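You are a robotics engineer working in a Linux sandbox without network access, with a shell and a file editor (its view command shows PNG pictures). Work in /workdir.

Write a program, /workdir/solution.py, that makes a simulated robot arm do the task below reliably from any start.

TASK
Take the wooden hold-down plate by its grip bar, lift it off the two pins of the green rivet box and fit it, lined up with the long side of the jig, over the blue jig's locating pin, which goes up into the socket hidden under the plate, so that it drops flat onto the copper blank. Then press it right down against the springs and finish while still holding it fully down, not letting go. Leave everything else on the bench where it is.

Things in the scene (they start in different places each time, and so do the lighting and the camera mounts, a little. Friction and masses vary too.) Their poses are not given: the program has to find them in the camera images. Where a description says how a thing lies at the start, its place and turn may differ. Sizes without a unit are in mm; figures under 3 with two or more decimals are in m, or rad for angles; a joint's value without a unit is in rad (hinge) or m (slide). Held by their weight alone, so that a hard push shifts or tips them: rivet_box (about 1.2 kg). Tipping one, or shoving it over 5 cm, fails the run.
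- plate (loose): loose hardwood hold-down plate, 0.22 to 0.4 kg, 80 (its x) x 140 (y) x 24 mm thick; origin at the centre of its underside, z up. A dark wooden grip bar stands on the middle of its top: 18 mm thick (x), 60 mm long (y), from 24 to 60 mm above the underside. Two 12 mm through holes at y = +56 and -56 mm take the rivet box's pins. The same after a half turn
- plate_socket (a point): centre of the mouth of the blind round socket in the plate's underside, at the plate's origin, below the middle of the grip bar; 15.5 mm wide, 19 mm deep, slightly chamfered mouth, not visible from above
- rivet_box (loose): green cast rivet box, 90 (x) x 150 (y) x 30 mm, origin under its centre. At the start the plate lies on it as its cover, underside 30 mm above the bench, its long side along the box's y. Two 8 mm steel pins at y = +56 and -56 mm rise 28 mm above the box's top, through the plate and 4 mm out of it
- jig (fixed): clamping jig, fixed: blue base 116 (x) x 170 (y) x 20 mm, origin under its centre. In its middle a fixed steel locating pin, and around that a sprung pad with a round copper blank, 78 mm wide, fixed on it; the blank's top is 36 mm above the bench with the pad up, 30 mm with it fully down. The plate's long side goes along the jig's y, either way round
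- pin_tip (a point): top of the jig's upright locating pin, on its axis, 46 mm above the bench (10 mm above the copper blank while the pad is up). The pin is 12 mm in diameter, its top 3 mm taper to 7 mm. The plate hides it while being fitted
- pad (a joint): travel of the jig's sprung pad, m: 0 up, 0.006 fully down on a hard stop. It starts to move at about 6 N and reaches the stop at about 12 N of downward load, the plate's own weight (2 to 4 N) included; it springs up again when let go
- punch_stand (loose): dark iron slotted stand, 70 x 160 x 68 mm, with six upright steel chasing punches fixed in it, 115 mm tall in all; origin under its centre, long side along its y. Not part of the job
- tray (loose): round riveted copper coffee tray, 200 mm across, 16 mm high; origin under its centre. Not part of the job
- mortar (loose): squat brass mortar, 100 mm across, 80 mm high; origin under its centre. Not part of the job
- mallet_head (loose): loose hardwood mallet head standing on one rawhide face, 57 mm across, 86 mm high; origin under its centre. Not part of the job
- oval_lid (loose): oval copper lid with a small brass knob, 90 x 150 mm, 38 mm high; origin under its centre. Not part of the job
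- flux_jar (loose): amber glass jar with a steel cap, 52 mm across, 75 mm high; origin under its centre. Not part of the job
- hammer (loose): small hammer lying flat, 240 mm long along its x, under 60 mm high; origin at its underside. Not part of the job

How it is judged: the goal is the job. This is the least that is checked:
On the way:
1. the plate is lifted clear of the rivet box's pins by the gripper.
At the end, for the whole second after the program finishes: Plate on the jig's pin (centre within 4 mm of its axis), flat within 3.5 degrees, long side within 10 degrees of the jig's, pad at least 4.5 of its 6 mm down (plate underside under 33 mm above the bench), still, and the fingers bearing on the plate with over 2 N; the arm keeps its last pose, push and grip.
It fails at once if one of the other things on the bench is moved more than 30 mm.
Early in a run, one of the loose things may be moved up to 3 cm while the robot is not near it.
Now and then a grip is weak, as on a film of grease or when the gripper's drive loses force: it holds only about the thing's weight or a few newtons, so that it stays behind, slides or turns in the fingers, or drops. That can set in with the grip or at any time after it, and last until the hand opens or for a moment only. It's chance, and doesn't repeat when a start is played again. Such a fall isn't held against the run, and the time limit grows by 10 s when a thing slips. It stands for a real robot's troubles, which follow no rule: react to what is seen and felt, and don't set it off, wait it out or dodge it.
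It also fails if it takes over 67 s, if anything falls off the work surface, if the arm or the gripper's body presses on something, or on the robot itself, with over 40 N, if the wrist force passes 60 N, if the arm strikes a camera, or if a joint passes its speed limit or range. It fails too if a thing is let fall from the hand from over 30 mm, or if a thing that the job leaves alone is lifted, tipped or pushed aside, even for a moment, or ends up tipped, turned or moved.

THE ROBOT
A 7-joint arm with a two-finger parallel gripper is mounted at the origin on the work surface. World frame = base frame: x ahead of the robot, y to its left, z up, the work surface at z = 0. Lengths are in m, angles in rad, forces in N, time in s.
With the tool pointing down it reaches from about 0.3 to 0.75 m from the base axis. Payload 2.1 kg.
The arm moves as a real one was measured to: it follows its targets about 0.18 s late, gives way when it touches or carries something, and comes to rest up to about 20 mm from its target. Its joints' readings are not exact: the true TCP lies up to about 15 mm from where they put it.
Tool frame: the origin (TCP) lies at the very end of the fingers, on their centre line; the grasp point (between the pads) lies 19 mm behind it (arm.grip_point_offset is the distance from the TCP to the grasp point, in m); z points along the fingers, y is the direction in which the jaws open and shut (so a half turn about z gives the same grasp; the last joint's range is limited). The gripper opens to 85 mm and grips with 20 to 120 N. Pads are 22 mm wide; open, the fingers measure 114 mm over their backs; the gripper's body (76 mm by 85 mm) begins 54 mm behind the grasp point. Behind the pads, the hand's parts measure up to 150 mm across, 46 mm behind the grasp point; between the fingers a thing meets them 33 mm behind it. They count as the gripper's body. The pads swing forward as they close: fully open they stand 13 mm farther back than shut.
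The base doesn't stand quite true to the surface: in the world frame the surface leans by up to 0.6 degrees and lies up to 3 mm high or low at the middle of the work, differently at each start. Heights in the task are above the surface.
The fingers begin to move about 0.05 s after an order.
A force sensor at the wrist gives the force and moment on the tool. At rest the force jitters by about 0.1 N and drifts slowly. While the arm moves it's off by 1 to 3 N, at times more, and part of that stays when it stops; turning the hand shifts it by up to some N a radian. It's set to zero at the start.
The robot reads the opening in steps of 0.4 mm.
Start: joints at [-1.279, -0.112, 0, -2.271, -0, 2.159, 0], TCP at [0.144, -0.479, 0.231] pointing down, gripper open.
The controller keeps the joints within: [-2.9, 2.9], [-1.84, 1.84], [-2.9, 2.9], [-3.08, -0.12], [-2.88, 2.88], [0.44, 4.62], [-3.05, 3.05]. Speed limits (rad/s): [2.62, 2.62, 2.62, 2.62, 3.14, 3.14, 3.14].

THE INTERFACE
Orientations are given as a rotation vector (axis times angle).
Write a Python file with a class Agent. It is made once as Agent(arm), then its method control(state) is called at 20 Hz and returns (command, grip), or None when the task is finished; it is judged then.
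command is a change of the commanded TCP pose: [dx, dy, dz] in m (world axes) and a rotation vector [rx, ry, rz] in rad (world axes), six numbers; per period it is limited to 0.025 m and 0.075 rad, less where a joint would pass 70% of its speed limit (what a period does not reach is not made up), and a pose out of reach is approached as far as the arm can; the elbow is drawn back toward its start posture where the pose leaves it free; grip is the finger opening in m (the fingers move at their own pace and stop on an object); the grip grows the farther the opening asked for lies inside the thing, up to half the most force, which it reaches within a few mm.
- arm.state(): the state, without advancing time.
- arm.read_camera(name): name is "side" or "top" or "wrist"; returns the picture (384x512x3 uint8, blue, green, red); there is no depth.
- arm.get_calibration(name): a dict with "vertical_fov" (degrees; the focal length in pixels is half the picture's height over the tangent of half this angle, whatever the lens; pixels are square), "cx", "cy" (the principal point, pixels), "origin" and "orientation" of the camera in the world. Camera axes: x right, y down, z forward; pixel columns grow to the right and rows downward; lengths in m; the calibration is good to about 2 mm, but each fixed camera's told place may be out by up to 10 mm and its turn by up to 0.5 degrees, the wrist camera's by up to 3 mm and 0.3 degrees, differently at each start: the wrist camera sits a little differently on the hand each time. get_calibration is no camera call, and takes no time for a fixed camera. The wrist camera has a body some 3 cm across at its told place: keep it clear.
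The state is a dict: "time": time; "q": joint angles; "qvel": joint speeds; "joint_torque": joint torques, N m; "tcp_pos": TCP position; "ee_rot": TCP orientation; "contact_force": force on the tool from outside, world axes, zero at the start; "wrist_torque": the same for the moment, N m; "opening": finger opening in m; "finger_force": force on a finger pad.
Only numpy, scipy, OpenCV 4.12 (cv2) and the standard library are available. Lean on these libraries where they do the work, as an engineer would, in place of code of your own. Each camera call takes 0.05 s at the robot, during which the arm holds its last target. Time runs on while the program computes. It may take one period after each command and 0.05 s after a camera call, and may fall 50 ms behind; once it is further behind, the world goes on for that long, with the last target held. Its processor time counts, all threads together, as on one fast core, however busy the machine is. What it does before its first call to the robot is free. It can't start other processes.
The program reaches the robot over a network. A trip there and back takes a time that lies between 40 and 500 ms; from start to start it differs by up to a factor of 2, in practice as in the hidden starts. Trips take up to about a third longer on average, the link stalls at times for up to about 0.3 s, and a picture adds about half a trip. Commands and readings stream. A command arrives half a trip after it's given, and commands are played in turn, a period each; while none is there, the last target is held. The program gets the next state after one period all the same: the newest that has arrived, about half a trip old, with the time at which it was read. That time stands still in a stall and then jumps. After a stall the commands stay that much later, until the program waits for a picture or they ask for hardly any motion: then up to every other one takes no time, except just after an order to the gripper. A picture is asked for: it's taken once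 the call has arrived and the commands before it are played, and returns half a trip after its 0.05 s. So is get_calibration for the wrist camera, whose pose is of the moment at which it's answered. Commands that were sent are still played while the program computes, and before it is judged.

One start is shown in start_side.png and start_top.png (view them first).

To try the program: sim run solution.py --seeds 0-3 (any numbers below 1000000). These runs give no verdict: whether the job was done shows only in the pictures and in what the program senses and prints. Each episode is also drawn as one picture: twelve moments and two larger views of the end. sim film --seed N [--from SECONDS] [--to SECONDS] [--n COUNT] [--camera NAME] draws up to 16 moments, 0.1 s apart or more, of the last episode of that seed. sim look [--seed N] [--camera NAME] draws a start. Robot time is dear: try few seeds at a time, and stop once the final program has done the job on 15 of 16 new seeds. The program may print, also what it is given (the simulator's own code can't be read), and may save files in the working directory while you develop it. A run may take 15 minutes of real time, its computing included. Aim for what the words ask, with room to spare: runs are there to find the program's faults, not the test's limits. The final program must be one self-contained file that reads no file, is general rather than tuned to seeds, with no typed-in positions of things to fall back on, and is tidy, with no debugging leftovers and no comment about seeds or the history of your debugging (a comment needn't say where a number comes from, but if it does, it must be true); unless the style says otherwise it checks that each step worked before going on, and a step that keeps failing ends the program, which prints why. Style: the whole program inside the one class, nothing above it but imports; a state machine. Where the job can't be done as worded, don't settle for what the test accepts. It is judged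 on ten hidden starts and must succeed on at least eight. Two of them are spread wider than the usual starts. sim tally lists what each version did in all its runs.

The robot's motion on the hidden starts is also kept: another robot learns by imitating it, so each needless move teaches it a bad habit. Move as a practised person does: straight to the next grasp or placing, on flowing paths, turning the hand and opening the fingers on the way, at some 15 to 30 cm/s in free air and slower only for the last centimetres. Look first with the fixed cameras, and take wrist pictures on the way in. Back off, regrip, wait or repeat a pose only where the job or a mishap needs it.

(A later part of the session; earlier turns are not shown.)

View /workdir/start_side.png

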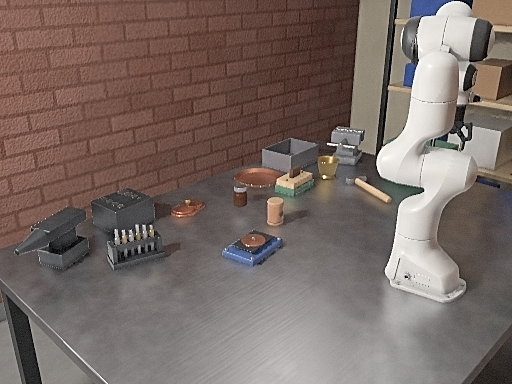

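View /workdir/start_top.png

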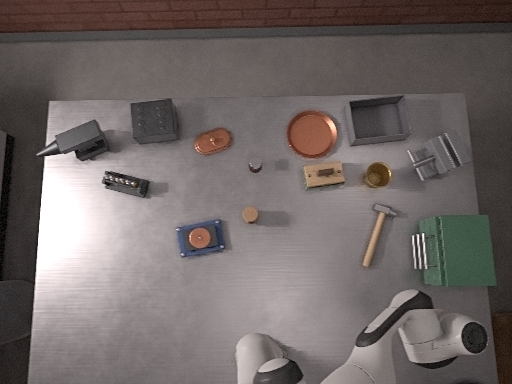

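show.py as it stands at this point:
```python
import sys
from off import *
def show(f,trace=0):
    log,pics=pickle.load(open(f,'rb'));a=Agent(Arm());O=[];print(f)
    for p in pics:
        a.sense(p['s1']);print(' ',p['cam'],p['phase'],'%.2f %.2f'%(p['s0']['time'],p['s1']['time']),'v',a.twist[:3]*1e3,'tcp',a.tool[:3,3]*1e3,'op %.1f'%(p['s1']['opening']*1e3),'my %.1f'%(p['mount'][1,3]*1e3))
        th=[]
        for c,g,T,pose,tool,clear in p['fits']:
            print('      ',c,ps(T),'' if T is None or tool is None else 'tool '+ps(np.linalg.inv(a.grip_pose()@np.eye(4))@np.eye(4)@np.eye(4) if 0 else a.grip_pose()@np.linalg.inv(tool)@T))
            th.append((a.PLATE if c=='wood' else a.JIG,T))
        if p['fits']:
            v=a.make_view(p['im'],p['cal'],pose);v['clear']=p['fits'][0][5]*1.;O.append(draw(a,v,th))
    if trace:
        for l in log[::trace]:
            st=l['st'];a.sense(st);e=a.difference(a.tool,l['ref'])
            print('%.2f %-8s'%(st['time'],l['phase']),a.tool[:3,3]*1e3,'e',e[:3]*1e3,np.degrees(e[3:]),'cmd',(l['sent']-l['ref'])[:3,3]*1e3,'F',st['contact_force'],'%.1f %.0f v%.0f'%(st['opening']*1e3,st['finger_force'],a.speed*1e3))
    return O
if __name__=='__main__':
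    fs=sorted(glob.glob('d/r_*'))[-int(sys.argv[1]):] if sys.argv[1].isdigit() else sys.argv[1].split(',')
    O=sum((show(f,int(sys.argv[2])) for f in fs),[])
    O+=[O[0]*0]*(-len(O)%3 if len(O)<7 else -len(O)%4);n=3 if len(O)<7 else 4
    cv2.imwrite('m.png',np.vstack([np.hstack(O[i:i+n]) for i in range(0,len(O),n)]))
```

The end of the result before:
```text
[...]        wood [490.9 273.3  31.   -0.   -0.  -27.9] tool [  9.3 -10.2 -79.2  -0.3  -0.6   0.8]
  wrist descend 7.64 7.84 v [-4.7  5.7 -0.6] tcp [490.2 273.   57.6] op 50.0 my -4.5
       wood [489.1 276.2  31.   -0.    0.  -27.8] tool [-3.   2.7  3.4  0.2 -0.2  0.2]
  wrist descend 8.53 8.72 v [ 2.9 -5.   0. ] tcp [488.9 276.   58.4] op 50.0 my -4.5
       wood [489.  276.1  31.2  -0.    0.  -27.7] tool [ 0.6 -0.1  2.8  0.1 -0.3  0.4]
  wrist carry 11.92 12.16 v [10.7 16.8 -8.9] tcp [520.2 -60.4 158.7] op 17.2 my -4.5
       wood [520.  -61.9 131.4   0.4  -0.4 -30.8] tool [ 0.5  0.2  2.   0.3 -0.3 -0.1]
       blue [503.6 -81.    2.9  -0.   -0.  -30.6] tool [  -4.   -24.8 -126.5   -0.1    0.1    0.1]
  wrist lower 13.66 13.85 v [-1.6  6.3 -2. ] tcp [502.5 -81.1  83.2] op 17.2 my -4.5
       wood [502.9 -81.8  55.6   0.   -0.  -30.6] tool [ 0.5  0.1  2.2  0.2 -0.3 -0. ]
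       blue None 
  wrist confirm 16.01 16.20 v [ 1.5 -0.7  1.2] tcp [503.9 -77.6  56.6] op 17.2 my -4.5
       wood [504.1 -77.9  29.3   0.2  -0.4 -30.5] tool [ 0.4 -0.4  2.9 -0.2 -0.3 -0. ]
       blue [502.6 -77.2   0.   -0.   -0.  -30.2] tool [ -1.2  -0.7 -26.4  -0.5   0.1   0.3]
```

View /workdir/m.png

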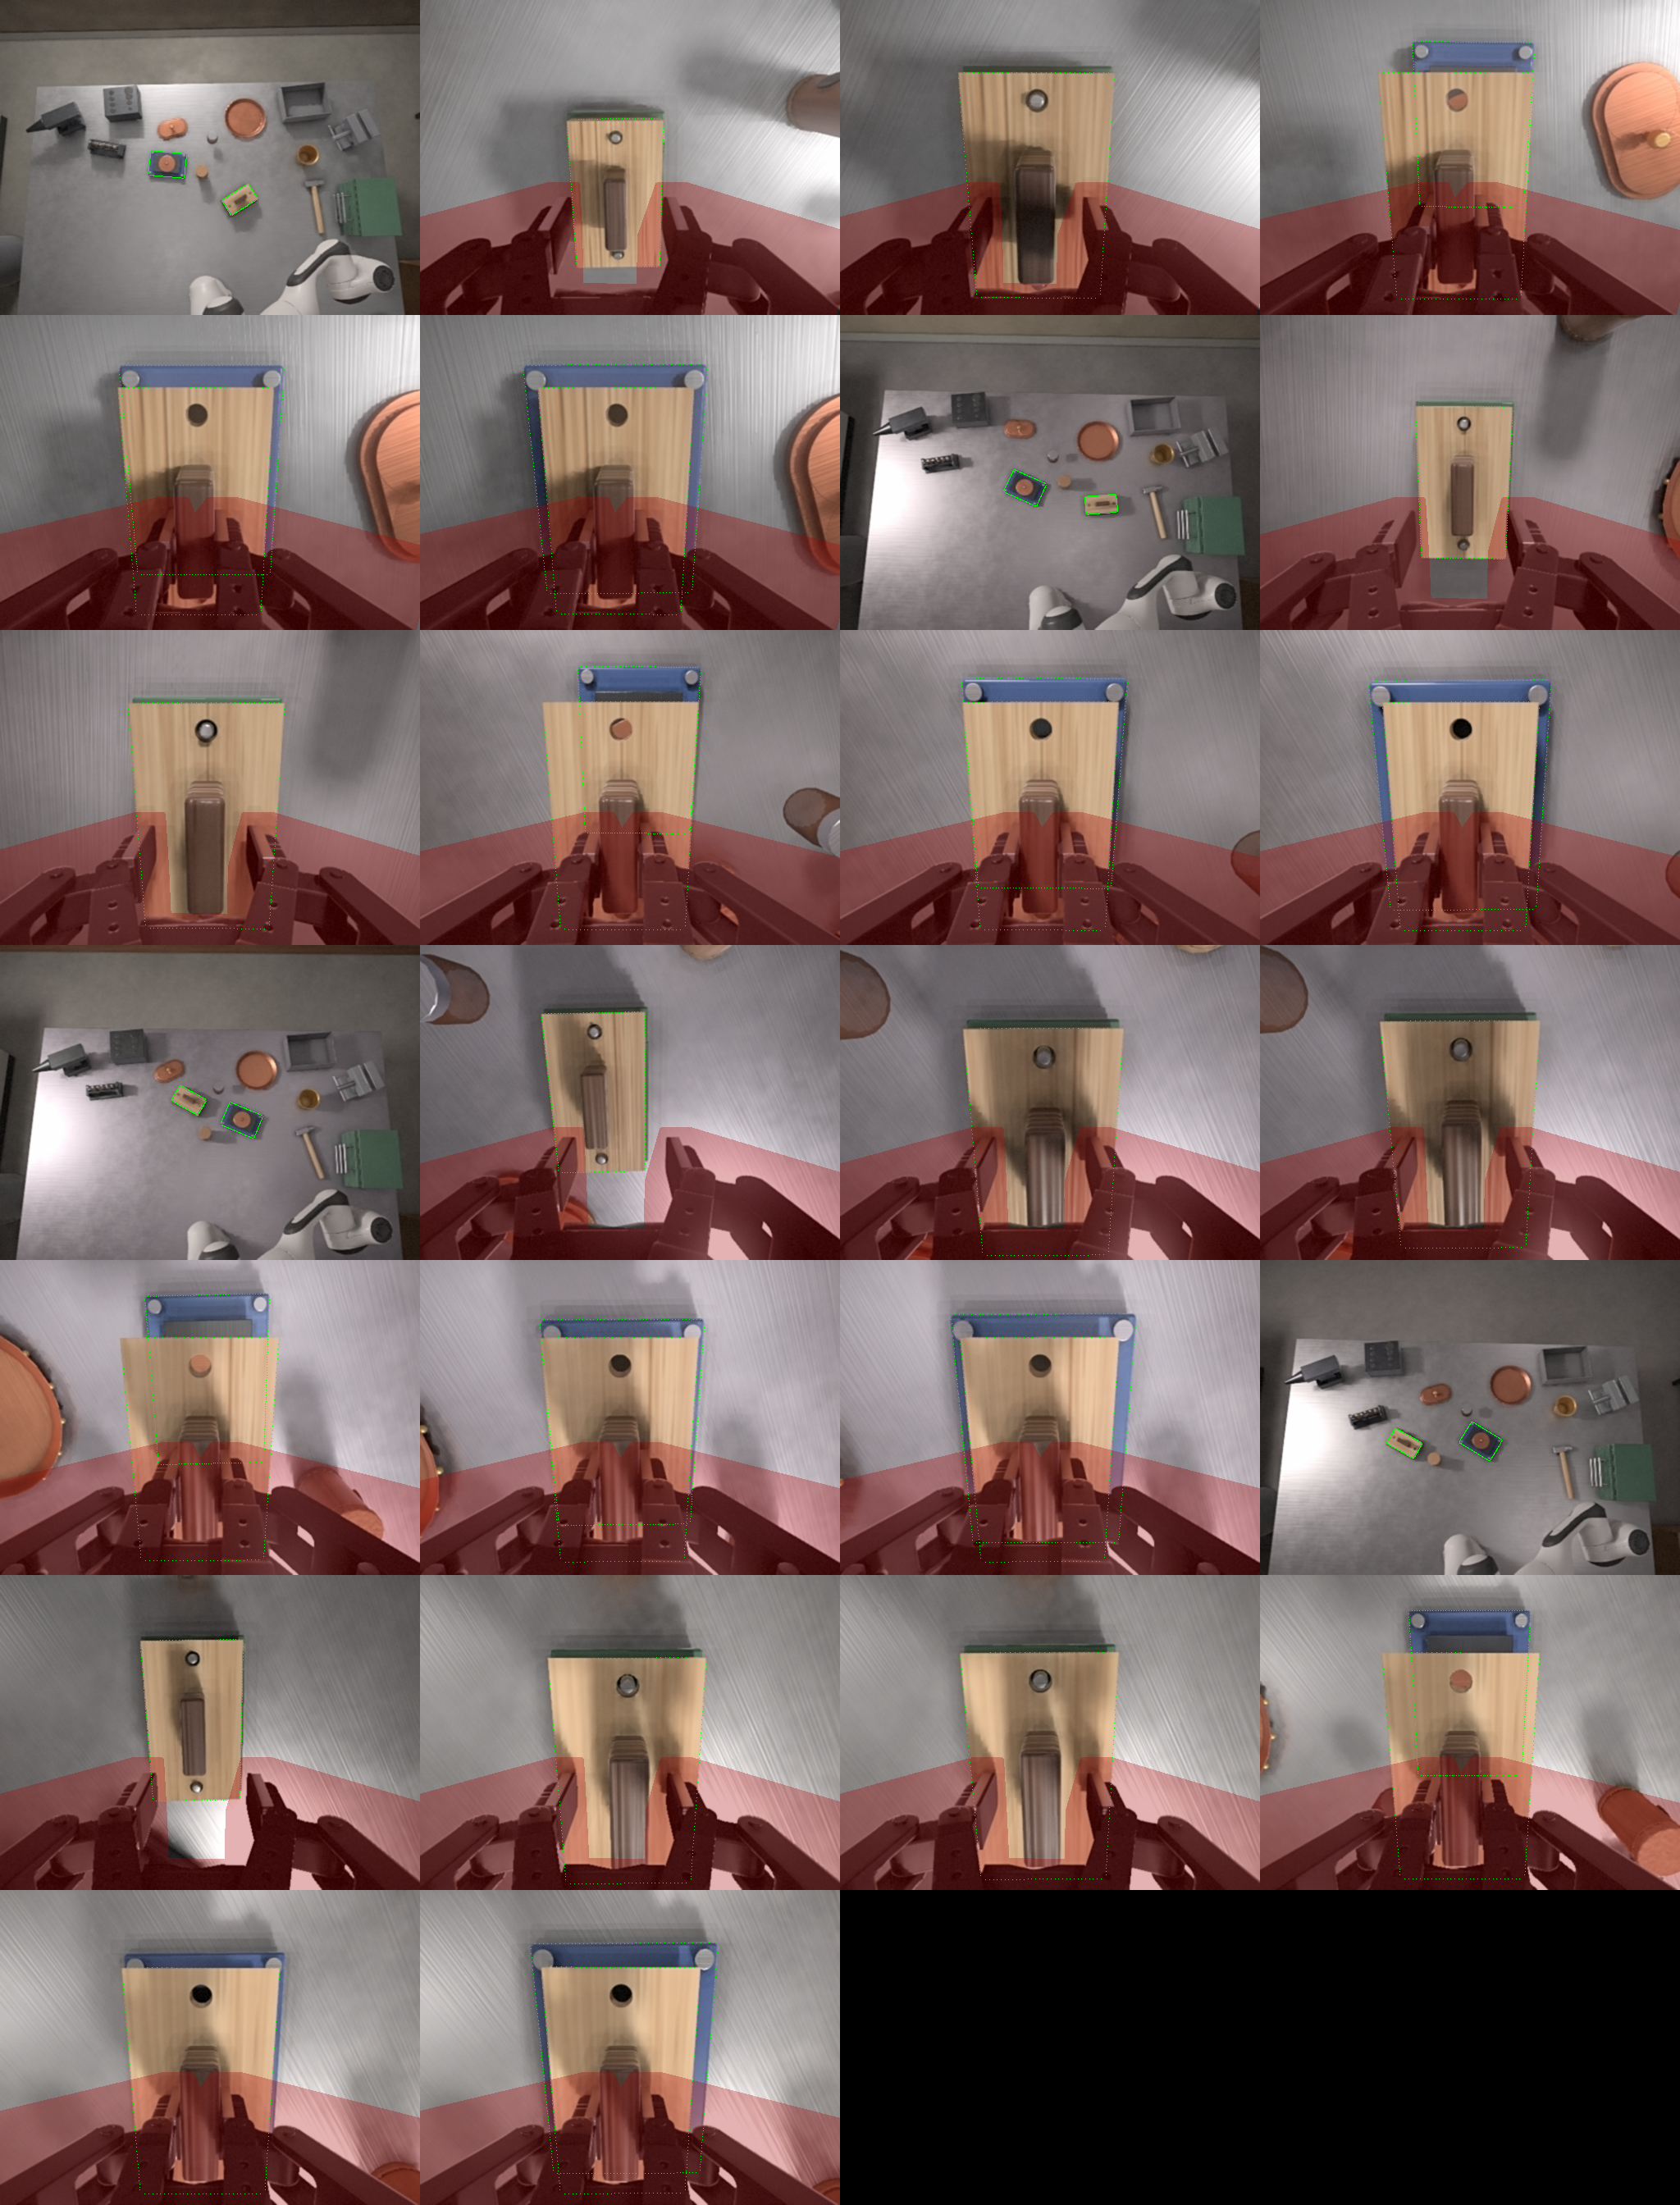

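```bash
cd /workdir; python3 show.py d/r_1799215184145763027.pkl 2 | awk '$1>3.8'| cut -c1-150 | tail -n +12; python3 show.py d/r_1799215180929172756.pkl 2 | awk '$1>2.3 && $1<7'| cut -c1-150 | tail -n +12
```

View /workdir/pics/film_9_4.png

```text
       wood [ 552.  -142.8  128.5   -1.4    0.1  -23.2] tool [ 0.6 -0.2  0.9 -1.1 -0.3  0.2]
       blue [ 537.6 -163.7    7.3   -0.     0.   -22. ] tool [  -3.6  -24.6 -120.4    0.2   -0.3    1.3]
  wrist lower 13.18 13.44 v [0.1 1.  0.1] tcp [ 536.8 -163.7   87.2] op 17.2 my -4.8
       wood [ 537.2 -163.7   58.6    0.6    0.3  -22.1] tool [ 0.7 -0.3  1.5 -0.5 -0.3  0.2]
       blue [ 537.5 -161.4    6.9    0.     0.   -22. ] tool [  0.6   1.  -50.3  -1.1  -0.6   0.3]
  wrist confirm 15.74 15.95 v [0.4 0.4 0.3] tcp [ 537.9 -160.4   61.5] op 17.2 my -4.8
       wood [ 538.2 -161.    33.4   -0.8   -0.4  -21.7] tool [ 0.4 -0.5  1.9 -0.9 -0.3  0.2]
       blue [ 537.1 -160.3    3.9   -0.    -0.   -21.7] tool [ -0.9  -0.3 -27.6  -0.1   0.2   0.2]
3.89 approach [578.5  67.2 148.6] e [-31.8 -28.3   2.7] [ 0.6 -0.1 -8.4] cmd [ 3.8  0.1 -0.5] F [ 2.3  0.6 -0.8] 50.0 0 v160
3.97 approach [585.5  76.  147.2] e [-28.1 -23.4   1.9] [ 0.7 -0.1 -7.3] cmd [ 4.1  0.1 -0.6] F [ 3.  -0.3 -0.9] 50.0 0 v143
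3.97 approach [585.5  76.  147.2] e [-29.5 -25.2   2.2] [ 0.7 -0.1 -7.7] cmd [ 4.2  1.6 -0.8] F [ 3.  -0.3 -0.9] 50.0 0 v143
4.18 approach [601.8  95.1 143.6] e [-13.3  -6.2  -1.4] [ 0.7  0.2 -3.3] cmd [ 4.2 -0.1 -0.7] F [ 3.4 -0.5 -0.1] 50.0 0 v92
4.29 descend  [606.8 100.5 142.1] e [-8.6 -0.5 -2.9] [ 0.8  0.3 -2.2] cmd [ 2.2 -2.3  1. ] F [ 3.6  0.9 -1.2] 50.0 0 v44
4.77 descend  [614.7 104.2 140.3] e [-2.6  5.  -3.9] [ 0.3  0.1 -0.3] cmd [ 2.4 -3.   0.4] F [3.3 0.4 0.2] 50.0 0 v12
4.88 descend  [614.9 103.3 140.2] e [-5.7  7.1 -0.9] [ 0.2  0.1 -0.4] cmd [ 3.9 -2.8 -0.3] F [3.4 0.9 0.3] 50.0 0 v11
4.97 descend  [615.1 101.7 140. ] e [-9.   8.9  4.3] [ 0.1  0.1 -0.6] cmd [ 5.3 -2.1 -0.8] F [ 2.9  0.8 -0.1] 50.0 0 v24
5.08 descend  [615.8  98.6 139.7] e [-11.5   8.8  11.1] [-0.1  0.1 -0.6] cmd [ 5.6 -1.5 -0.9] F [ 2.9  1.6 -0.1] 50.0 0 v39
5.17 descend  [617.1  94.6 139. ] e [-12.2   6.5  18.7] [-0.3  0.1 -0.6] cmd [ 5.8 -0.6 -1.1] F [3.1 1.  0.2] 50.0 0 v47
5.27 descend  [619.1  90.9 136.7] e [-10.5   3.1  25.1] [-0.4  0.1 -0.5] cmd [ 4.   0.3 -2. ] F [3.5 0.4 0.5] 50.0 0 v60
5.38 descend  [622.4  87.3 130.9] e [-7.2 -0.4 28.4] [-0.5  0.  -0.3] cmd [ 4.   0.6 -2.2] F [2.4 0.8 0.6] 50.0 0 v80
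5.47 descend  [625.   85.4 122.6] e [-4.6 -2.3 29.3] [-0.5 -0.  -0.4] cmd [ 4.6  0.5 -2. ] F [ 3.5 -0.  -0.4] 50.0 0 v97
5.57 descend  [626.1  85.2 113.3] e [-3.5 -2.6 28.7] [-0.5  0.  -0.4] cmd [ 5.2  0.5 -1.6] F [3.7 1.  0.6] 50.0 0 v106
5.67 descend  [626.7  86.1 102.8] e [-2.8 -1.7 26.1] [-0.5  0.1 -0.3] cmd [ 4.8  0.6 -1.4] F [3.5 0.2 0.3] 50.0 0 v102
5.78 descend  [627.2  87.3  92.3] e [-2.3 -0.5 22.1] [-0.4  0.1 -0.3] cmd [ 4.3  0.6 -1.2] F [2.9 0.2 0.7] 50.0 0 v93
5.88 descend  [627.7  87.6  83.4] e [-1.9 -0.1 18. ] [-0.4  0.1 -0.2] cmd [ 3.9  0.9 -1.1] F [ 2.9  0.2 -0.4] 50.0 0 v85
5.97 descend  [628.   87.7  75.6] e [-1.6 -0.1 12.8] [-0.2  0.2 -0.1] cmd [ 3.   0.8 -0.5] F [ 3.8  0.1 -0.4] 50.0 0 v73
6.08 descend  [628.2  87.5  68.8] e [-1.4 -0.3  6.3] [-0.   0.2 -0.1] cmd [-0.2  0.   2.3] F [ 3.3  0.8 -0.1] 50.0 0 v61
6.17 descend  [628.3  87.4  63.8] e [-1.3 -0.4  1.3] [ 0.1  0.3 -0.1] cmd [-0.8 -0.5  2.6] F [ 3.2  0.7 -0.7] 50.0 0 v47
6.28 descend  [627.7  87.1  59.9] e [-1.9 -0.7 -2.5] [ 0.1  0.4 -0.2] cmd [-0.5 -0.6  2.5] F [ 2.7  0.4 -0.7] 50.0 0 v23
6.37 descend  [627.4  86.9  59.3] e [-2.1 -0.9 -3.2] [-0.   0.5 -0.2] cmd [ 0.4 -0.1  2.2] F [3.1 0.5 0.5] 50.0 0 v7
6.47 descend  [627.2  86.9  58.9] e [-2.3 -0.9 -3.6] [-0.2  0.5 -0.2] cmd [0.5 0.4 2.2] F [ 3.1  0.4 -0.1] 50.0 0 v8
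6.58 descend  [627.1  87.2  58.6] e [-2.5 -0.5 -3.9] [-0.4  0.5 -0.1] cmd [0.6 0.9 2.8] F [ 3.2  0.8 -0.3] 50.0 0 v5
6.67 descend  [627.3  87.9  58.5] e [-2.3  0.1 -4. ] [-0.3  0.4 -0.2] cmd [0.4 0.7 3.2] F [3.2 0.5 0.1] 50.0 0 v8
6.77 descend  [627.5  88.5  58.5] e [-2.1  0.7 -3.9] [-0.1  0.4 -0.3] cmd [ 0.2 -0.   3.3] F [ 3.2  0.7 -0.1] 50.0 0 v8
6.87 descend  [627.7  88.9  58.6] e [-1.9  1.1 -3.9] [ 0.2  0.4 -0.2] cmd [ 0.1 -1.   3.4] F [ 3.2  0.6 -0. ] 50.0 0 v3
6.97 descend  [627.8  88.3  58.5] e [-1.8  0.6 -3.9] [ 0.3  0.4 -0.2] cmd [ 0.2 -1.5  3.8] F [3.6 0.3 0.1] 50.0 0 v11
7.07 descend  [627.8  87.3  58.3] e [-1.7 -0.5 -4.2] [ 0.2  0.4 -0.1] cmd [-0.4  0.1  4.2] F [3.  0.2 0.1] 50.0 0 v10
7.38 descend  [627.8  87.1  58.1] e [-1.1 -1.3 -4.3] [-0.4  0.3  0.1] cmd [-1.6  1.2  4.1] F [ 3.1  0.7 -0.1] 50.0 0 v6
7.47 descend  [627.8  87.4  58.2] e [-0.3 -1.7 -4.3] [-0.5  0.3  0.2] cmd [-1.8  1.2  4. ] F [ 3.3  0.9 -0.1] 50.0 0 v2
7.58 descend  [627.7  88.2  58.3] e [-0.  -1.2 -4.1] [-0.2  0.4 -0.1] cmd [-1.1  0.5  4.1] F [ 2.9  0.7 -0.1] 50.0 0 v12
7.68 descend  [627.9  89.1  58.5] e [ 0.1 -0.3 -3.9] [ 0.   0.3 -0.4] cmd [-0.5 -0.8  4.2] F [ 3.4  0.6 -0. ] 50.0 0 v8
7.78 descend  [627.9  89.7  58.6] e [ 0.2  0.3 -3.8] [ 0.2  0.3 -0.5] cmd [-1.  -1.7  4.3] F [ 3.3  0.3 -0.1] 50.0 0 v5
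7.87 descend  [627.9  89.9  58.6] e [ 0.1  0.5 -3.8] [ 0.2  0.3 -0.4] cmd [-1.7 -1.9  4.5] F [3.5 0.6 0. ] 50.0 0 v1
7.97 descend  [627.9  89.6  58.6] e [ 0.2  0.2 -3.8] [ 0.1  0.3 -0.2] cmd [-2.  -1.4  4.5] F [ 3.2  0.8 -0.4] 50.0 0 v5
8.08 descend  [628.   89.2  58.6] e [ 0.2 -0.3 -3.9] [-0.   0.3 -0.1] cmd [-2.2 -0.7  4.7] F [ 3.2  0.5 -0.2] 50.0 0 v2
8.18 descend  [628.1  89.1  58.7] e [ 0.3 -0.3 -3.7] [-0.2  0.3 -0.1] cmd [-2.3 -0.1  5. ] F [ 3.1  0.5 -0.1] 50.0 0 v4
8.27 descend  [628.1  89.2  58.9] e [ 0.4 -0.2 -3.5] [-0.3  0.2 -0. ] cmd [-2.4  0.3  5.4] F [ 3.2  0.9 -0. ] 50.0 0 v2
8.38 descend  [628.2  89.5  59.2] e [ 0.4  0.1 -3.2] [-0.3  0.2 -0. ] cmd [-2.5  0.3  5.7] F [ 3.   0.9 -0.2] 50.0 0 v5
8.47 close    [628.2  90.   59.5] e [ 0.5  0.6 -3. ] [-0.1  0.2 -0.2] cmd [-2.3 -0.9  5.4] F [ 2.9  1.  -0. ] 50.0 0 v7
8.78 close    [628.6  90.   60.5] e [ 0.9  0.5 -1.9] [ 0.2  0.2 -0.2] cmd [-2.2 -1.4  5.3] F [3.3 0.7 0.1] 50.0 0 v4
8.88 close    [628.7  89.8  60.5] e [ 0.9  0.4 -1.9] [ 0.2  0.2 -0.1] cmd [-2.2 -1.3  5.3] F [ 3.2  0.6 -0. ] 42.9 0 v4
8.97 close    [628.7  89.4  60.4] e [ 0.9 -0.1 -2. ] [ 0.1  0.2 -0.1] cmd [-2.3 -0.9  5.3] F [3.6 0.3 0.2] 29.2 0 v5
9.08 carry    [629.6  89.5  62.1] e [ 0.   0.  -0.6] [-0.  -0.1 -0.1] cmd [1.8 0.  7.1] F [ 2.3  0.8 -1.2] 17.2 59 v20
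9.18 carry    [628.3  89.8  61.4] e [-1.3  0.3 -5.6] [-0.2  0.   0. ] cmd [-0.6  0.3 11.3] F [1.2 0.3 5.6] 17.2 60 v6
9.28 carry    [628.4  89.8  61.6] e [ -1.2   0.3 -13.4] [-0.2 -0.   0. ] cmd [-0.6  0.6 12.1] F [ 3.1  0.7 -0.2] 17.2 59 v1
9.38 carry    [628.5  90.   61.7] e [ -1.1   0.4 -23.7] [-0.2 -0.  -0. ] cmd [-0.5  0.7 12.2] F [ 3.1  0.7 -2.5] 17.2 59 v2
9.48 carry    [628.7  90.3  62.4] e [ -0.9   0.8 -35.4] [ 0.  -0.1 -0.2] cmd [ 2.   0.8 12.6] F [ 3.2  0.6 -3.7] 17.2 59 v17
9.58 carry    [629.2  90.7  65.7] e [ -0.3   1.2 -45.2] [ 0.2 -0.2 -0.2] cmd [ 2.4  0.4 13.1] F [ 3.4  0.5 -3.7] 17.2 59 v54
9.67 carry    [629.3  90.7  71.7] e [ -0.3   1.2 -52.3] [ 0.3 -0.2 -0.1] cmd [ 2.4  0.2 13.7] F [ 3.2  0.5 -3.7] 17.2 59 v93
9.77 carry    [629.9  90.3  83. ] e [  1.4   3.9 -53.3] [ 0.2 -0.1 -0.2] cmd [-0.7 -0.7 13.5] F [ 2.4  0.5 -3.4] 17.2 59 v129
9.88 carry    [630.9  89.7  99.7] e [  5.4  12.  -47.2] [ 0.1 -0.1 -0.4] cmd [-2.1 -0.6 13. ] F [ 1.9  0.  -2.9] 17.2 59 v156
9.97 carry    [632.1  89.2 114. ] e [ 11.1  24.9 -40.8] [-0.  -0.2 -0.7] cmd [-2.6 -0.8 12.5] F [ 2.9 -0.  -2.4] 17.2 59 v155
10.07 carry    [631.5  87.8 127.3] e [ 16.5  40.8 -31.8] [-0.  -0.3 -1.1] cmd [-0.7 -0.4 11.6] F [ 2.7  0.5 -3.7] 17.2 59 v140
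10.18 carry    [630.   82.4 142.3] e [ 21.9  55.6 -17.5] [-0.  -0.3 -1.3] cmd [ 0.  -0.3 10.8] F [ 3.   1.9 -2.7] 17.2 59 v138
10.28 carry    [628.6  73.5 151.4] e [28.1 68.9 -8.3] [-0.1 -0.3 -1.5] cmd [-0.2 -0.6 10.5] F [ 3.5  1.7 -3.3] 17.2 59 v148
10.38 carry    [625.6  57.  157.9] e [33.1 75.7 -1.8] [-0.  -0.5 -1.6] cmd [-0.7 -0.6 10.5] F [ 3.8  2.3 -3.5] 17.2 59 v193
10.47 carry    [619.7  38.1 159.5] e [35.3 80.4 -0.2] [-0.  -0.3 -1.8] cmd [-0.9 -0.4 10.5] F [ 3.1  0.7 -4.1] 17.2 59 v242
10.58 carry    [610.5  12.2 158.7] e [33.9 77.4 -1. ] [-0.   0.2 -1.9] cmd [-0.6  0.2 10.6] F [ 3.7  0.3 -4.9] 17.2 59 v262
10.68 carry    [601.7 -13.  157.4] e [32.5 73.6 -2.3] [ 0.   0.4 -1.9] cmd [-0.4  0.8 10.8] F [ 2.5 -0.2 -2.9] 17.2 59 v267
10.78 carry    [592.8 -37.9 156.6] e [30.1 67.7 -3.1] [ 0.   0.5 -1.8] cmd [-0.2  0.8 10.9] F [ 2.9 -0.2 -4.8] 17.2 59 v261
10.88 carry    [584.  -61.4 156.5] e [26.6 59.8 -3.2] [ 0.1  0.5 -1.7] cmd [-0.1  0.5 10.9] F [ 2.  -0.  -3.5] 17.2 59 v242
10.98 carry    [575.6 -83.1 156.9] e [22.2 49.4 -2.8] [ 0.1  0.5 -1.5] cmd [-0.  -0.  10.9] F [ 3.8  1.5 -3.5] 17.2 59 v220
11.06 carry    [569.8 -98.  157.3] e [18.5 40.8 -2.4] [ 0.1  0.5 -1.3] cmd [-0.2 -1.1 10.8] F [ 2.6  1.8 -2.9] 17.2 59 v204
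11.18 carry    [ 561.4 -119.5  157.9] e [10.3 20.2 -1.8] [-0.   0.4 -0.8] cmd [ 0.6  1.5 10.6] F [ 2.6 -1.1 -3.8] 17.2 59 v158
11.28 carry    [ 556.3 -132.3  158.1] e [ 5.2  7.5 -1.6] [-0.1  0.4 -0.5] cmd [ 0.9  2.3 10.6] F [ 2.7 -0.3 -3.3] 17.2 59 v114
11.38 lower    [ 552.9 -140.4  158. ] e [ 2.2 -0.2 -1.4] [-0.1  0.4 -0.3] cmd [ 0.9  1.4 10.6] F [ 1.8  0.3 -3.6] 17.2 59 v55
11.68 lower    [ 552.2 -140.5  157.4] e [3.3 3.  0.3] [-0.2  0.4 -0.4] cmd [ 0.7  0.3 10.6] F [ 3.4  0.8 -3.6] 17.2 59 v4
11.78 lower    [ 552.3 -140.2  157.4] e [6.5 8.6 4.5] [-0.5  0.5 -0.5] cmd [ 1.  -0.1 10.1] F [ 3.3  0.9 -3.6] 17.2 59 v2
11.88 lower    [ 552.2 -140.3  157.3] e [ 9.9 14.5 10.1] [-0.7  0.5 -0.6] cmd [ 1.9 -0.5  9. ] F [ 3.1  0.9 -3.1] 17.2 59 v4
11.98 lower    [ 551.2 -141.7  156.1] e [12.  18.4 15.8] [-0.8  0.4 -0.6] cmd [ 3.1 -0.9  7.5] F [ 3.8  1.4 -2.8] 17.2 59 v39
12.08 lower    [ 548.6 -145.9  153.5] e [11.3 17.5 20.9] [-0.6  0.4 -0.5] cmd [ 3.4 -1.   6.9] F [ 3.8  1.1 -3.1] 17.2 59 v70
12.18 lower    [ 544.8 -151.7  149.7] e [ 7.8 12.2 25.1] [-0.4  0.3 -0.3] cmd [ 3.6 -0.6  6.7] F [ 3.1  1.3 -2.6] 17.2 59 v88
12.28 lower    [ 540.6 -158.   144.4] e [ 3.6  5.9 27.9] [-0.1  0.2 -0.2] cmd [ 3.8 -0.3  6.4] F [ 2.7  0.8 -3.2] 17.2 59 v94
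12.30 lower    [ 540.  -159.   143.3] e [ 3.   4.9 34.5] [-0.1  0.2 -0.2] cmd [ 3.6 -0.8  5.5] F [ 2.   0.3 -3.8] 17.2 59 v95
12.47 lower    [ 536.  -165.4  129.7] e [-1.1 -1.5 27.8] [-0.   0.2 -0.3] cmd [4.2 0.5 6. ] F [ 2.7 -0.1 -3.2] 17.2 59 v87
12.58 lower    [ 535.5 -165.3  121.1] e [-1.5 -1.4 24.9] [-0.1  0.3 -0.3] cmd [4.4 0.7 6.2] F [ 3.3  1.  -3.9] 17.2 59 v73
12.68 lower    [ 535.8 -164.7  114.6] e [-1.2 -0.8 22.6] [-0.1  0.3 -0.2] cmd [4.3 0.5 6. ] F [ 3.6  1.5 -3.3] 17.2 59 v71
12.78 lower    [ 536.3 -163.7  107. ] e [-0.7  0.2 17.2] [-0.   0.3 -0.1] cmd [ 4.4 -0.1  6. ] F [ 3.5  0.7 -3.3] 17.2 59 v70
12.87 lower    [ 536.7 -162.9  101.4] e [-0.3  1.  12. ] [ 0.   0.3 -0. ] cmd [ 4.3 -0.9  6.7] F [ 3.4  1.3 -3.5] 17.2 59 v65
12.97 lower    [ 536.9 -162.3   95. ] e [-0.1  1.6  5.5] [0.  0.3 0. ] cmd [ 3.7 -1.2  7.8] F [ 3.2  1.  -3.2] 17.2 59 v54
13.08 lower    [ 536.9 -162.4   90. ] e [-0.1  1.4  0.6] [0.1 0.3 0. ] cmd [ 3.  -1.   9.1] F [ 3.1  1.2 -3.6] 17.2 59 v37
13.18 press    [ 536.8 -163.    87.5] e [-0.2  0.4 -1.9] [ 0.2  0.3 -0. ] cmd [ 1.5 -0.7 10.5] F [ 3.5  0.8 -3.9] 17.2 59 v15
13.54 press    [ 536.8 -163.6   87.2] e [-0.2 -2.2 -1.1] [ 1.1  0.2 -0.1] cmd [ 1.  -1.  10.7] F [ 3.3  0.9 -3.4] 17.2 59 v1
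13.64 press    [ 536.8 -163.5   87.2] e [-0.2 -2.6  1.7] [ 1.3  0.1 -0.1] cmd [ 3.  -1.   7.7] F [ 3.   1.  -3.4] 17.2 59 v2
13.73 press    [ 537.1 -163.2   87.2] e [ 0.1 -2.3  5.7] [ 1.2  0.1 -0. ] cmd [ 3.5 -0.8  7. ] F [ 3.   0.7 -3.4] 17.2 59 v4
13.82 press    [ 537.3 -163.1   87.1] e [ 0.3 -2.3  9.7] [1.  0.1 0.2] cmd [ 3.4 -0.8  6.8] F [ 3.3  0.5 -3.4] 17.2 59 v5
13.93 press    [ 537.7 -161.4   86.2] e [ 0.7 -0.5 12.7] [0.8 0.  0.4] cmd [ 3.2 -1.3  6.6] F [ 3.1  0.9 -3.2] 17.2 59 v22
14.03 press    [ 537.5 -159.9   84. ] e [ 0.5  0.9 14.6] [ 0.8 -0.1  0.5] cmd [ 3.1 -1.7  6.4] F [ 3.   1.2 -3. ] 17.2 59 v32
14.14 press    [ 536.9 -159.5   80.2] e [-0.1  1.3 14.8] [ 0.8 -0.1  0.5] cmd [ 3.8 -2.1  6.4] F [ 3.6  1.5 -3.3] 17.2 59 v41
14.23 press    [ 536.3 -160.1   76.2] e [-0.7  0.8 14.8] [0.6 0.  0.3] cmd [ 4.1 -2.1  6.4] F [ 2.9  0.7 -3.1] 17.2 59 v47
14.34 press    [ 536.1 -160.6   71.2] e [-1.   0.3 13.8] [0.4 0.1 0.2] cmd [ 4.1 -2.1  6.4] F [ 2.5  0.4 -3.8] 17.2 59 v47
14.44 press    [ 536.4 -160.7   67.3] e [-0.6  0.2 13.9] [0.4 0.1 0.2] cmd [ 4.1 -2.1  6.4] F [2.1 0.8 3.1] 17.2 60 v19
14.53 press    [ 537.2 -160.8   67.2] e [ 0.2  0.1 17.8] [ 0.3 -0.   0.2] cmd [ 4.1 -2.1  6.4] F [1.8 1.3 4.2] 17.2 60 v3
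14.63 press    [ 537.4 -160.8   67.2] e [ 0.4  0.1 21.8] [ 0.2 -0.1  0.2] cmd [ 4.1 -2.1  6.4] F [1.5 1.6 4.1] 17.2 60 v3
14.73 press    [ 537.7 -160.7   66.6] e [ 0.7  0.2 25.2] [ 0.2 -0.1  0.2] cmd [ 4.1 -2.1  6.4] F [1.2 1.6 4.9] 17.2 60 v13
14.83 press    [ 537.8 -160.6   65. ] e [ 0.8  0.2 27.5] [ 0.2 -0.1  0.2] cmd [ 4.1 -2.1  6.4] F [0.8 1.5 6.7] 17.2 60 v18
14.94 press    [ 537.8 -160.6   62.9] e [ 0.8  0.3 29.3] [ 0.1 -0.1  0.2] cmd [ 4.1 -2.1  6.4] F [0.1 1.8 8.3] 17.2 61 v18
15.03 press    [ 537.9 -160.4   61.7] e [ 0.9  0.5 31.3] [ 0.1 -0.2  0.2] cmd [ 4.1 -2.1  6.4] F [-1.6  2.  12.8] 17.2 61 v2
15.13 press    [ 537.9 -160.4   61.8] e [ 0.9  0.4 33.9] [ 0.1 -0.2  0.2] cmd [ 4.1 -2.1  6.4] F [-1.1  2.1 14.1] 17.2 62 v1
15.24 press    [ 537.9 -160.4   61.7] e [ 0.9  0.5 35.9] [ 0.  -0.2  0.2] cmd [ 4.1 -2.1  6.4] F [-2.2  2.3 17.2] 17.2 62 v1
15.33 press    [ 537.9 -160.3   61.7] e [ 0.9  0.5 37.5] [ 0.  -0.2  0.2] cmd [ 4.1 -2.1  6.4] F [-2.6  2.3 19. ] 17.2 62 v1
15.44 press    [ 537.9 -160.4   61.6] e [ 0.9  0.5 38.8] [ 0.  -0.2  0.2] cmd [ 4.1 -2.1  6.4] F [-3.4  2.6 21.1] 17.2 63 v0
15.54 confirm  [ 537.9 -160.4   61.6] e [ 0.9  0.5 39.7] [ 0.  -0.2  0.2] cmd [ 4.1 -2.1  6.4] F [-3.9  2.6 22.4] 17.2 63 v2
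15.62 confirm  [ 537.9 -160.4   61.6] e [ 0.9  0.5 39.7] [ 0.  -0.2  0.2] cmd [ 4.1 -2.1  6.4] F [-4.1  2.7 23.1] 17.2 63 v1
15.74 done     [ 538.  -160.3   61.6] e [ 0.9  0.5 39.7] [-0.  -0.2  0.2] cmd [ 4.1 -2.1  6.4] F [-4.5  2.9 24.2] 17.2 63 v1
3.67 descend  [ 441.5 -236.5  119.5] e [-0.1  0.6 29.7] [0.1 0.1 0.1] cmd [ 0.4 -1.1 -2.9] F [ 0.2 -0.4  0.4] 50.0 0 v96
3.77 descend  [ 441.  -236.6  109.9] e [-0.6  0.5 28.8] [0.1 0.1 0.1] cmd [ 0.4 -1.1 -2.7] F [ 0.4 -0.   0.7] 50.0 0 v98
3.88 descend  [ 441.  -236.1   99.4] e [-0.6  1.  26.2] [0.2 0.1 0.1] cmd [ 0.4 -1.2 -2.5] F [-0.2  0.1 -0.2] 50.0 0 v96
3.98 descend  [ 441.1 -235.7   90.1] e [-0.5  1.4 23.5] [0.2 0.1 0.2] cmd [ 0.8 -1.5 -2.3] F [ 0.1 -0.8  0.6] 50.0 0 v91
4.07 descend  [ 441.2 -235.5   82. ] e [-0.4  1.6 20.1] [0.2 0.1 0.2] cmd [ 1.3 -1.8 -2.2] F [ 0.4 -0.6 -0.1] 50.0 0 v87
4.17 descend  [ 441.2 -235.6   73.9] e [-0.4  1.6 14.6] [0.2 0.2 0.2] cmd [ 1.7 -1.9 -2.1] F [ 0.4  0.  -0.5] 50.0 0 v76
4.26 descend  [ 441.3 -235.7   67.4] e [-0.3  1.4  8.4] [0.3 0.2 0.2] cmd [-0.6 -0.6  1.4] F [ 0.5 -0.4 -0.3] 50.0 0 v65
4.38 descend  [ 441.2 -235.8   60.7] e [-0.4  1.3  1.8] [0.3 0.2 0.1] cmd [-1.6 -0.1  2.6] F [ 0.2 -0.4 -0.3] 50.0 0 v46
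4.47 descend  [ 440.7 -235.6   57.3] e [-0.9  1.6 -1.6] [0.4 0.3 0.1] cmd [-1.4 -0.3  2.6] F [ 0.   0.1 -0.3] 50.0 0 v21
4.57 descend  [ 440.5 -235.5   56.9] e [-1.1  1.6 -2. ] [0.4 0.3 0.1] cmd [-0.4 -0.8  1.9] F [ 0.  -0.1  0.4] 50.0 0 v6
4.67 descend  [ 440.5 -235.5   56.8] e [-1.1  1.6 -2.1] [0.3 0.4 0.2] cmd [-0.  -0.8  1.9] F [-0.1 -0.  -0.4] 50.0 0 v1
4.78 descend  [ 440.5 -235.5   56.7] e [-1.1  1.6 -2.2] [0.3 0.4 0.2] cmd [ 0.2 -0.8  2.2] F [-0.1 -0.1 -0. ] 50.0 0 v5
4.88 close    [ 440.9 -235.9   56.8] e [-0.7  1.2 -2.1] [0.1 0.3 0.2] cmd [-0.3 -0.   2.6] F [ 0.1  0.3 -0.3] 50.0 0 v5
5.17 close    [ 441.1 -237.    56.9] e [-0.5  0.1 -2. ] [-0.   0.3  0.2] cmd [-0.4  0.5  2.8] F [ 0.1 -0.2 -0.3] 50.0 0 v2
5.27 close    [ 441.  -237.    56.9] e [-0.6  0.1 -2.1] [-0.   0.3  0.2] cmd [-0.4  0.7  2.9] F [ 0.2 -0.2 -0.4] 41.5 0 v1
5.37 close    [ 441.  -237.1   56.9] e [-0.6 -0.  -2.1] [-0.   0.3  0.2] cmd [-0.4  0.8  2.9] F [ 0.2 -0.  -0.2] 26.8 0 v1
5.47 carry    [ 442.2 -237.1   57.7] e [ 0.   0.  -0.6] [-0.1  0.1  0.2] cmd [ 3.7 -1.4  3.7] F [ 0.2  0.2 -2.4] 17.2 59 v3
5.56 carry    [ 441.9 -237.    57.4] e [-0.2  0.2 -5.4] [-0.1  0.2  0.2] cmd [ 0.6 -0.5  8.3] F [-0.1  0.3  0.9] 17.2 59 v1
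5.67 carry    [ 441.9 -236.9   57.4] e [ -0.2   0.2 -13.6] [-0.1  0.2  0.2] cmd [ 0.2 -0.4  9.1] F [-0.7  0.4  2.5] 17.2 59 v1
5.76 carry    [ 442.  -236.9   57.6] e [ -0.1   0.2 -24.3] [-0.2  0.2  0.2] cmd [ 0.2 -0.4  9.2] F [ 0.1  0.1 -1.7] 17.2 59 v3
5.86 carry    [ 442.3 -237.    58.1] e [  0.2   0.2 -36.5] [-0.2  0.1  0. ] cmd [ 0.7 -0.6  9.3] F [ 0.2 -0.2 -4. ] 17.2 59 v14
5.97 carry    [ 442.2 -237.1   61.7] e [  0.1  -0.  -46.5] [-0.1  0.1 -0.2] cmd [ 1.1 -0.8  9.9] F [ 0.8  0.3 -4.5] 17.2 59 v55
6.06 carry    [ 442.2 -237.2   68.8] e [  0.1  -0.1 -53.1] [-0.1  0.1 -0.2] cmd [ 1.7 -1.  10.5] F [-0.3 -0.7 -4. ] 17.2 59 v100
6.17 carry    [ 442.2 -237.7   81.8] e [ -0.4  -3.2 -52.8] [-0.2  0.2 -0.1] cmd [ 0.9  1.6 10.2] F [-0.2 -0.8 -3.9] 17.2 59 v139
6.26 carry    [ 442.6 -238.3   95.5] e [ -1.5 -11.4 -49.9] [-0.2  0.3  0.6] cmd [0.  3.1 9.9] F [-0.3  1.4 -3.5] 17.2 59 v158
6.37 carry    [ 443.3 -238.7  112.8] e [ -3.1 -23.6 -40.9] [-0.4  0.3  1.6] cmd [-0.3  3.5  9.2] F [ 0.1  0.3 -3.5] 17.2 59 v156
6.45 carry    [ 443.6 -237.   125. ] e [ -5.7 -37.5 -33.1] [-0.4  0.2  2.9] cmd [-0.4  3.5  9.2] F [ 0.5 -1.3 -3.2] 17.2 59 v141
6.57 carry    [ 444.6 -229.7  139.3] e [ -8.3 -49.  -19.4] [-0.4  0.1  4.3] cmd [1.1 2.4 8.1] F [-0.3 -0.5 -2.8] 17.2 59 v139
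6.66 carry    [ 447.  -220.6  148.3] e [-10.  -61.2 -10.5] [-0.4  0.1  5.4] cmd [1.4 2.3 7.9] F [-0.2  0.6 -3.6] 17.2 59 v149
6.76 carry    [ 451.8 -207.   155. ] e [ -9.7 -71.   -3.7] [-0.4  0.   6.2] cmd [0.9 2.4 7.9] F [ 0.8  0.2 -2.4] 17.2 59 v172
6.86 carry    [ 457.5 -189.4  157.5] e [ -8.7 -78.3  -1.2] [-0.5 -0.2  6.9] cmd [-0.5  2.7  8.2] F [ 0.3 -0.1 -3.6] 17.2 59 v205
6.96 carry    [ 461.9 -167.6  156.8] e [ -9.2 -82.3  -2. ] [-0.4 -0.   7.4] cmd [-1.   2.4  8.3] F [ 0.6  0.3 -3.3] 17.2 59 v238
```

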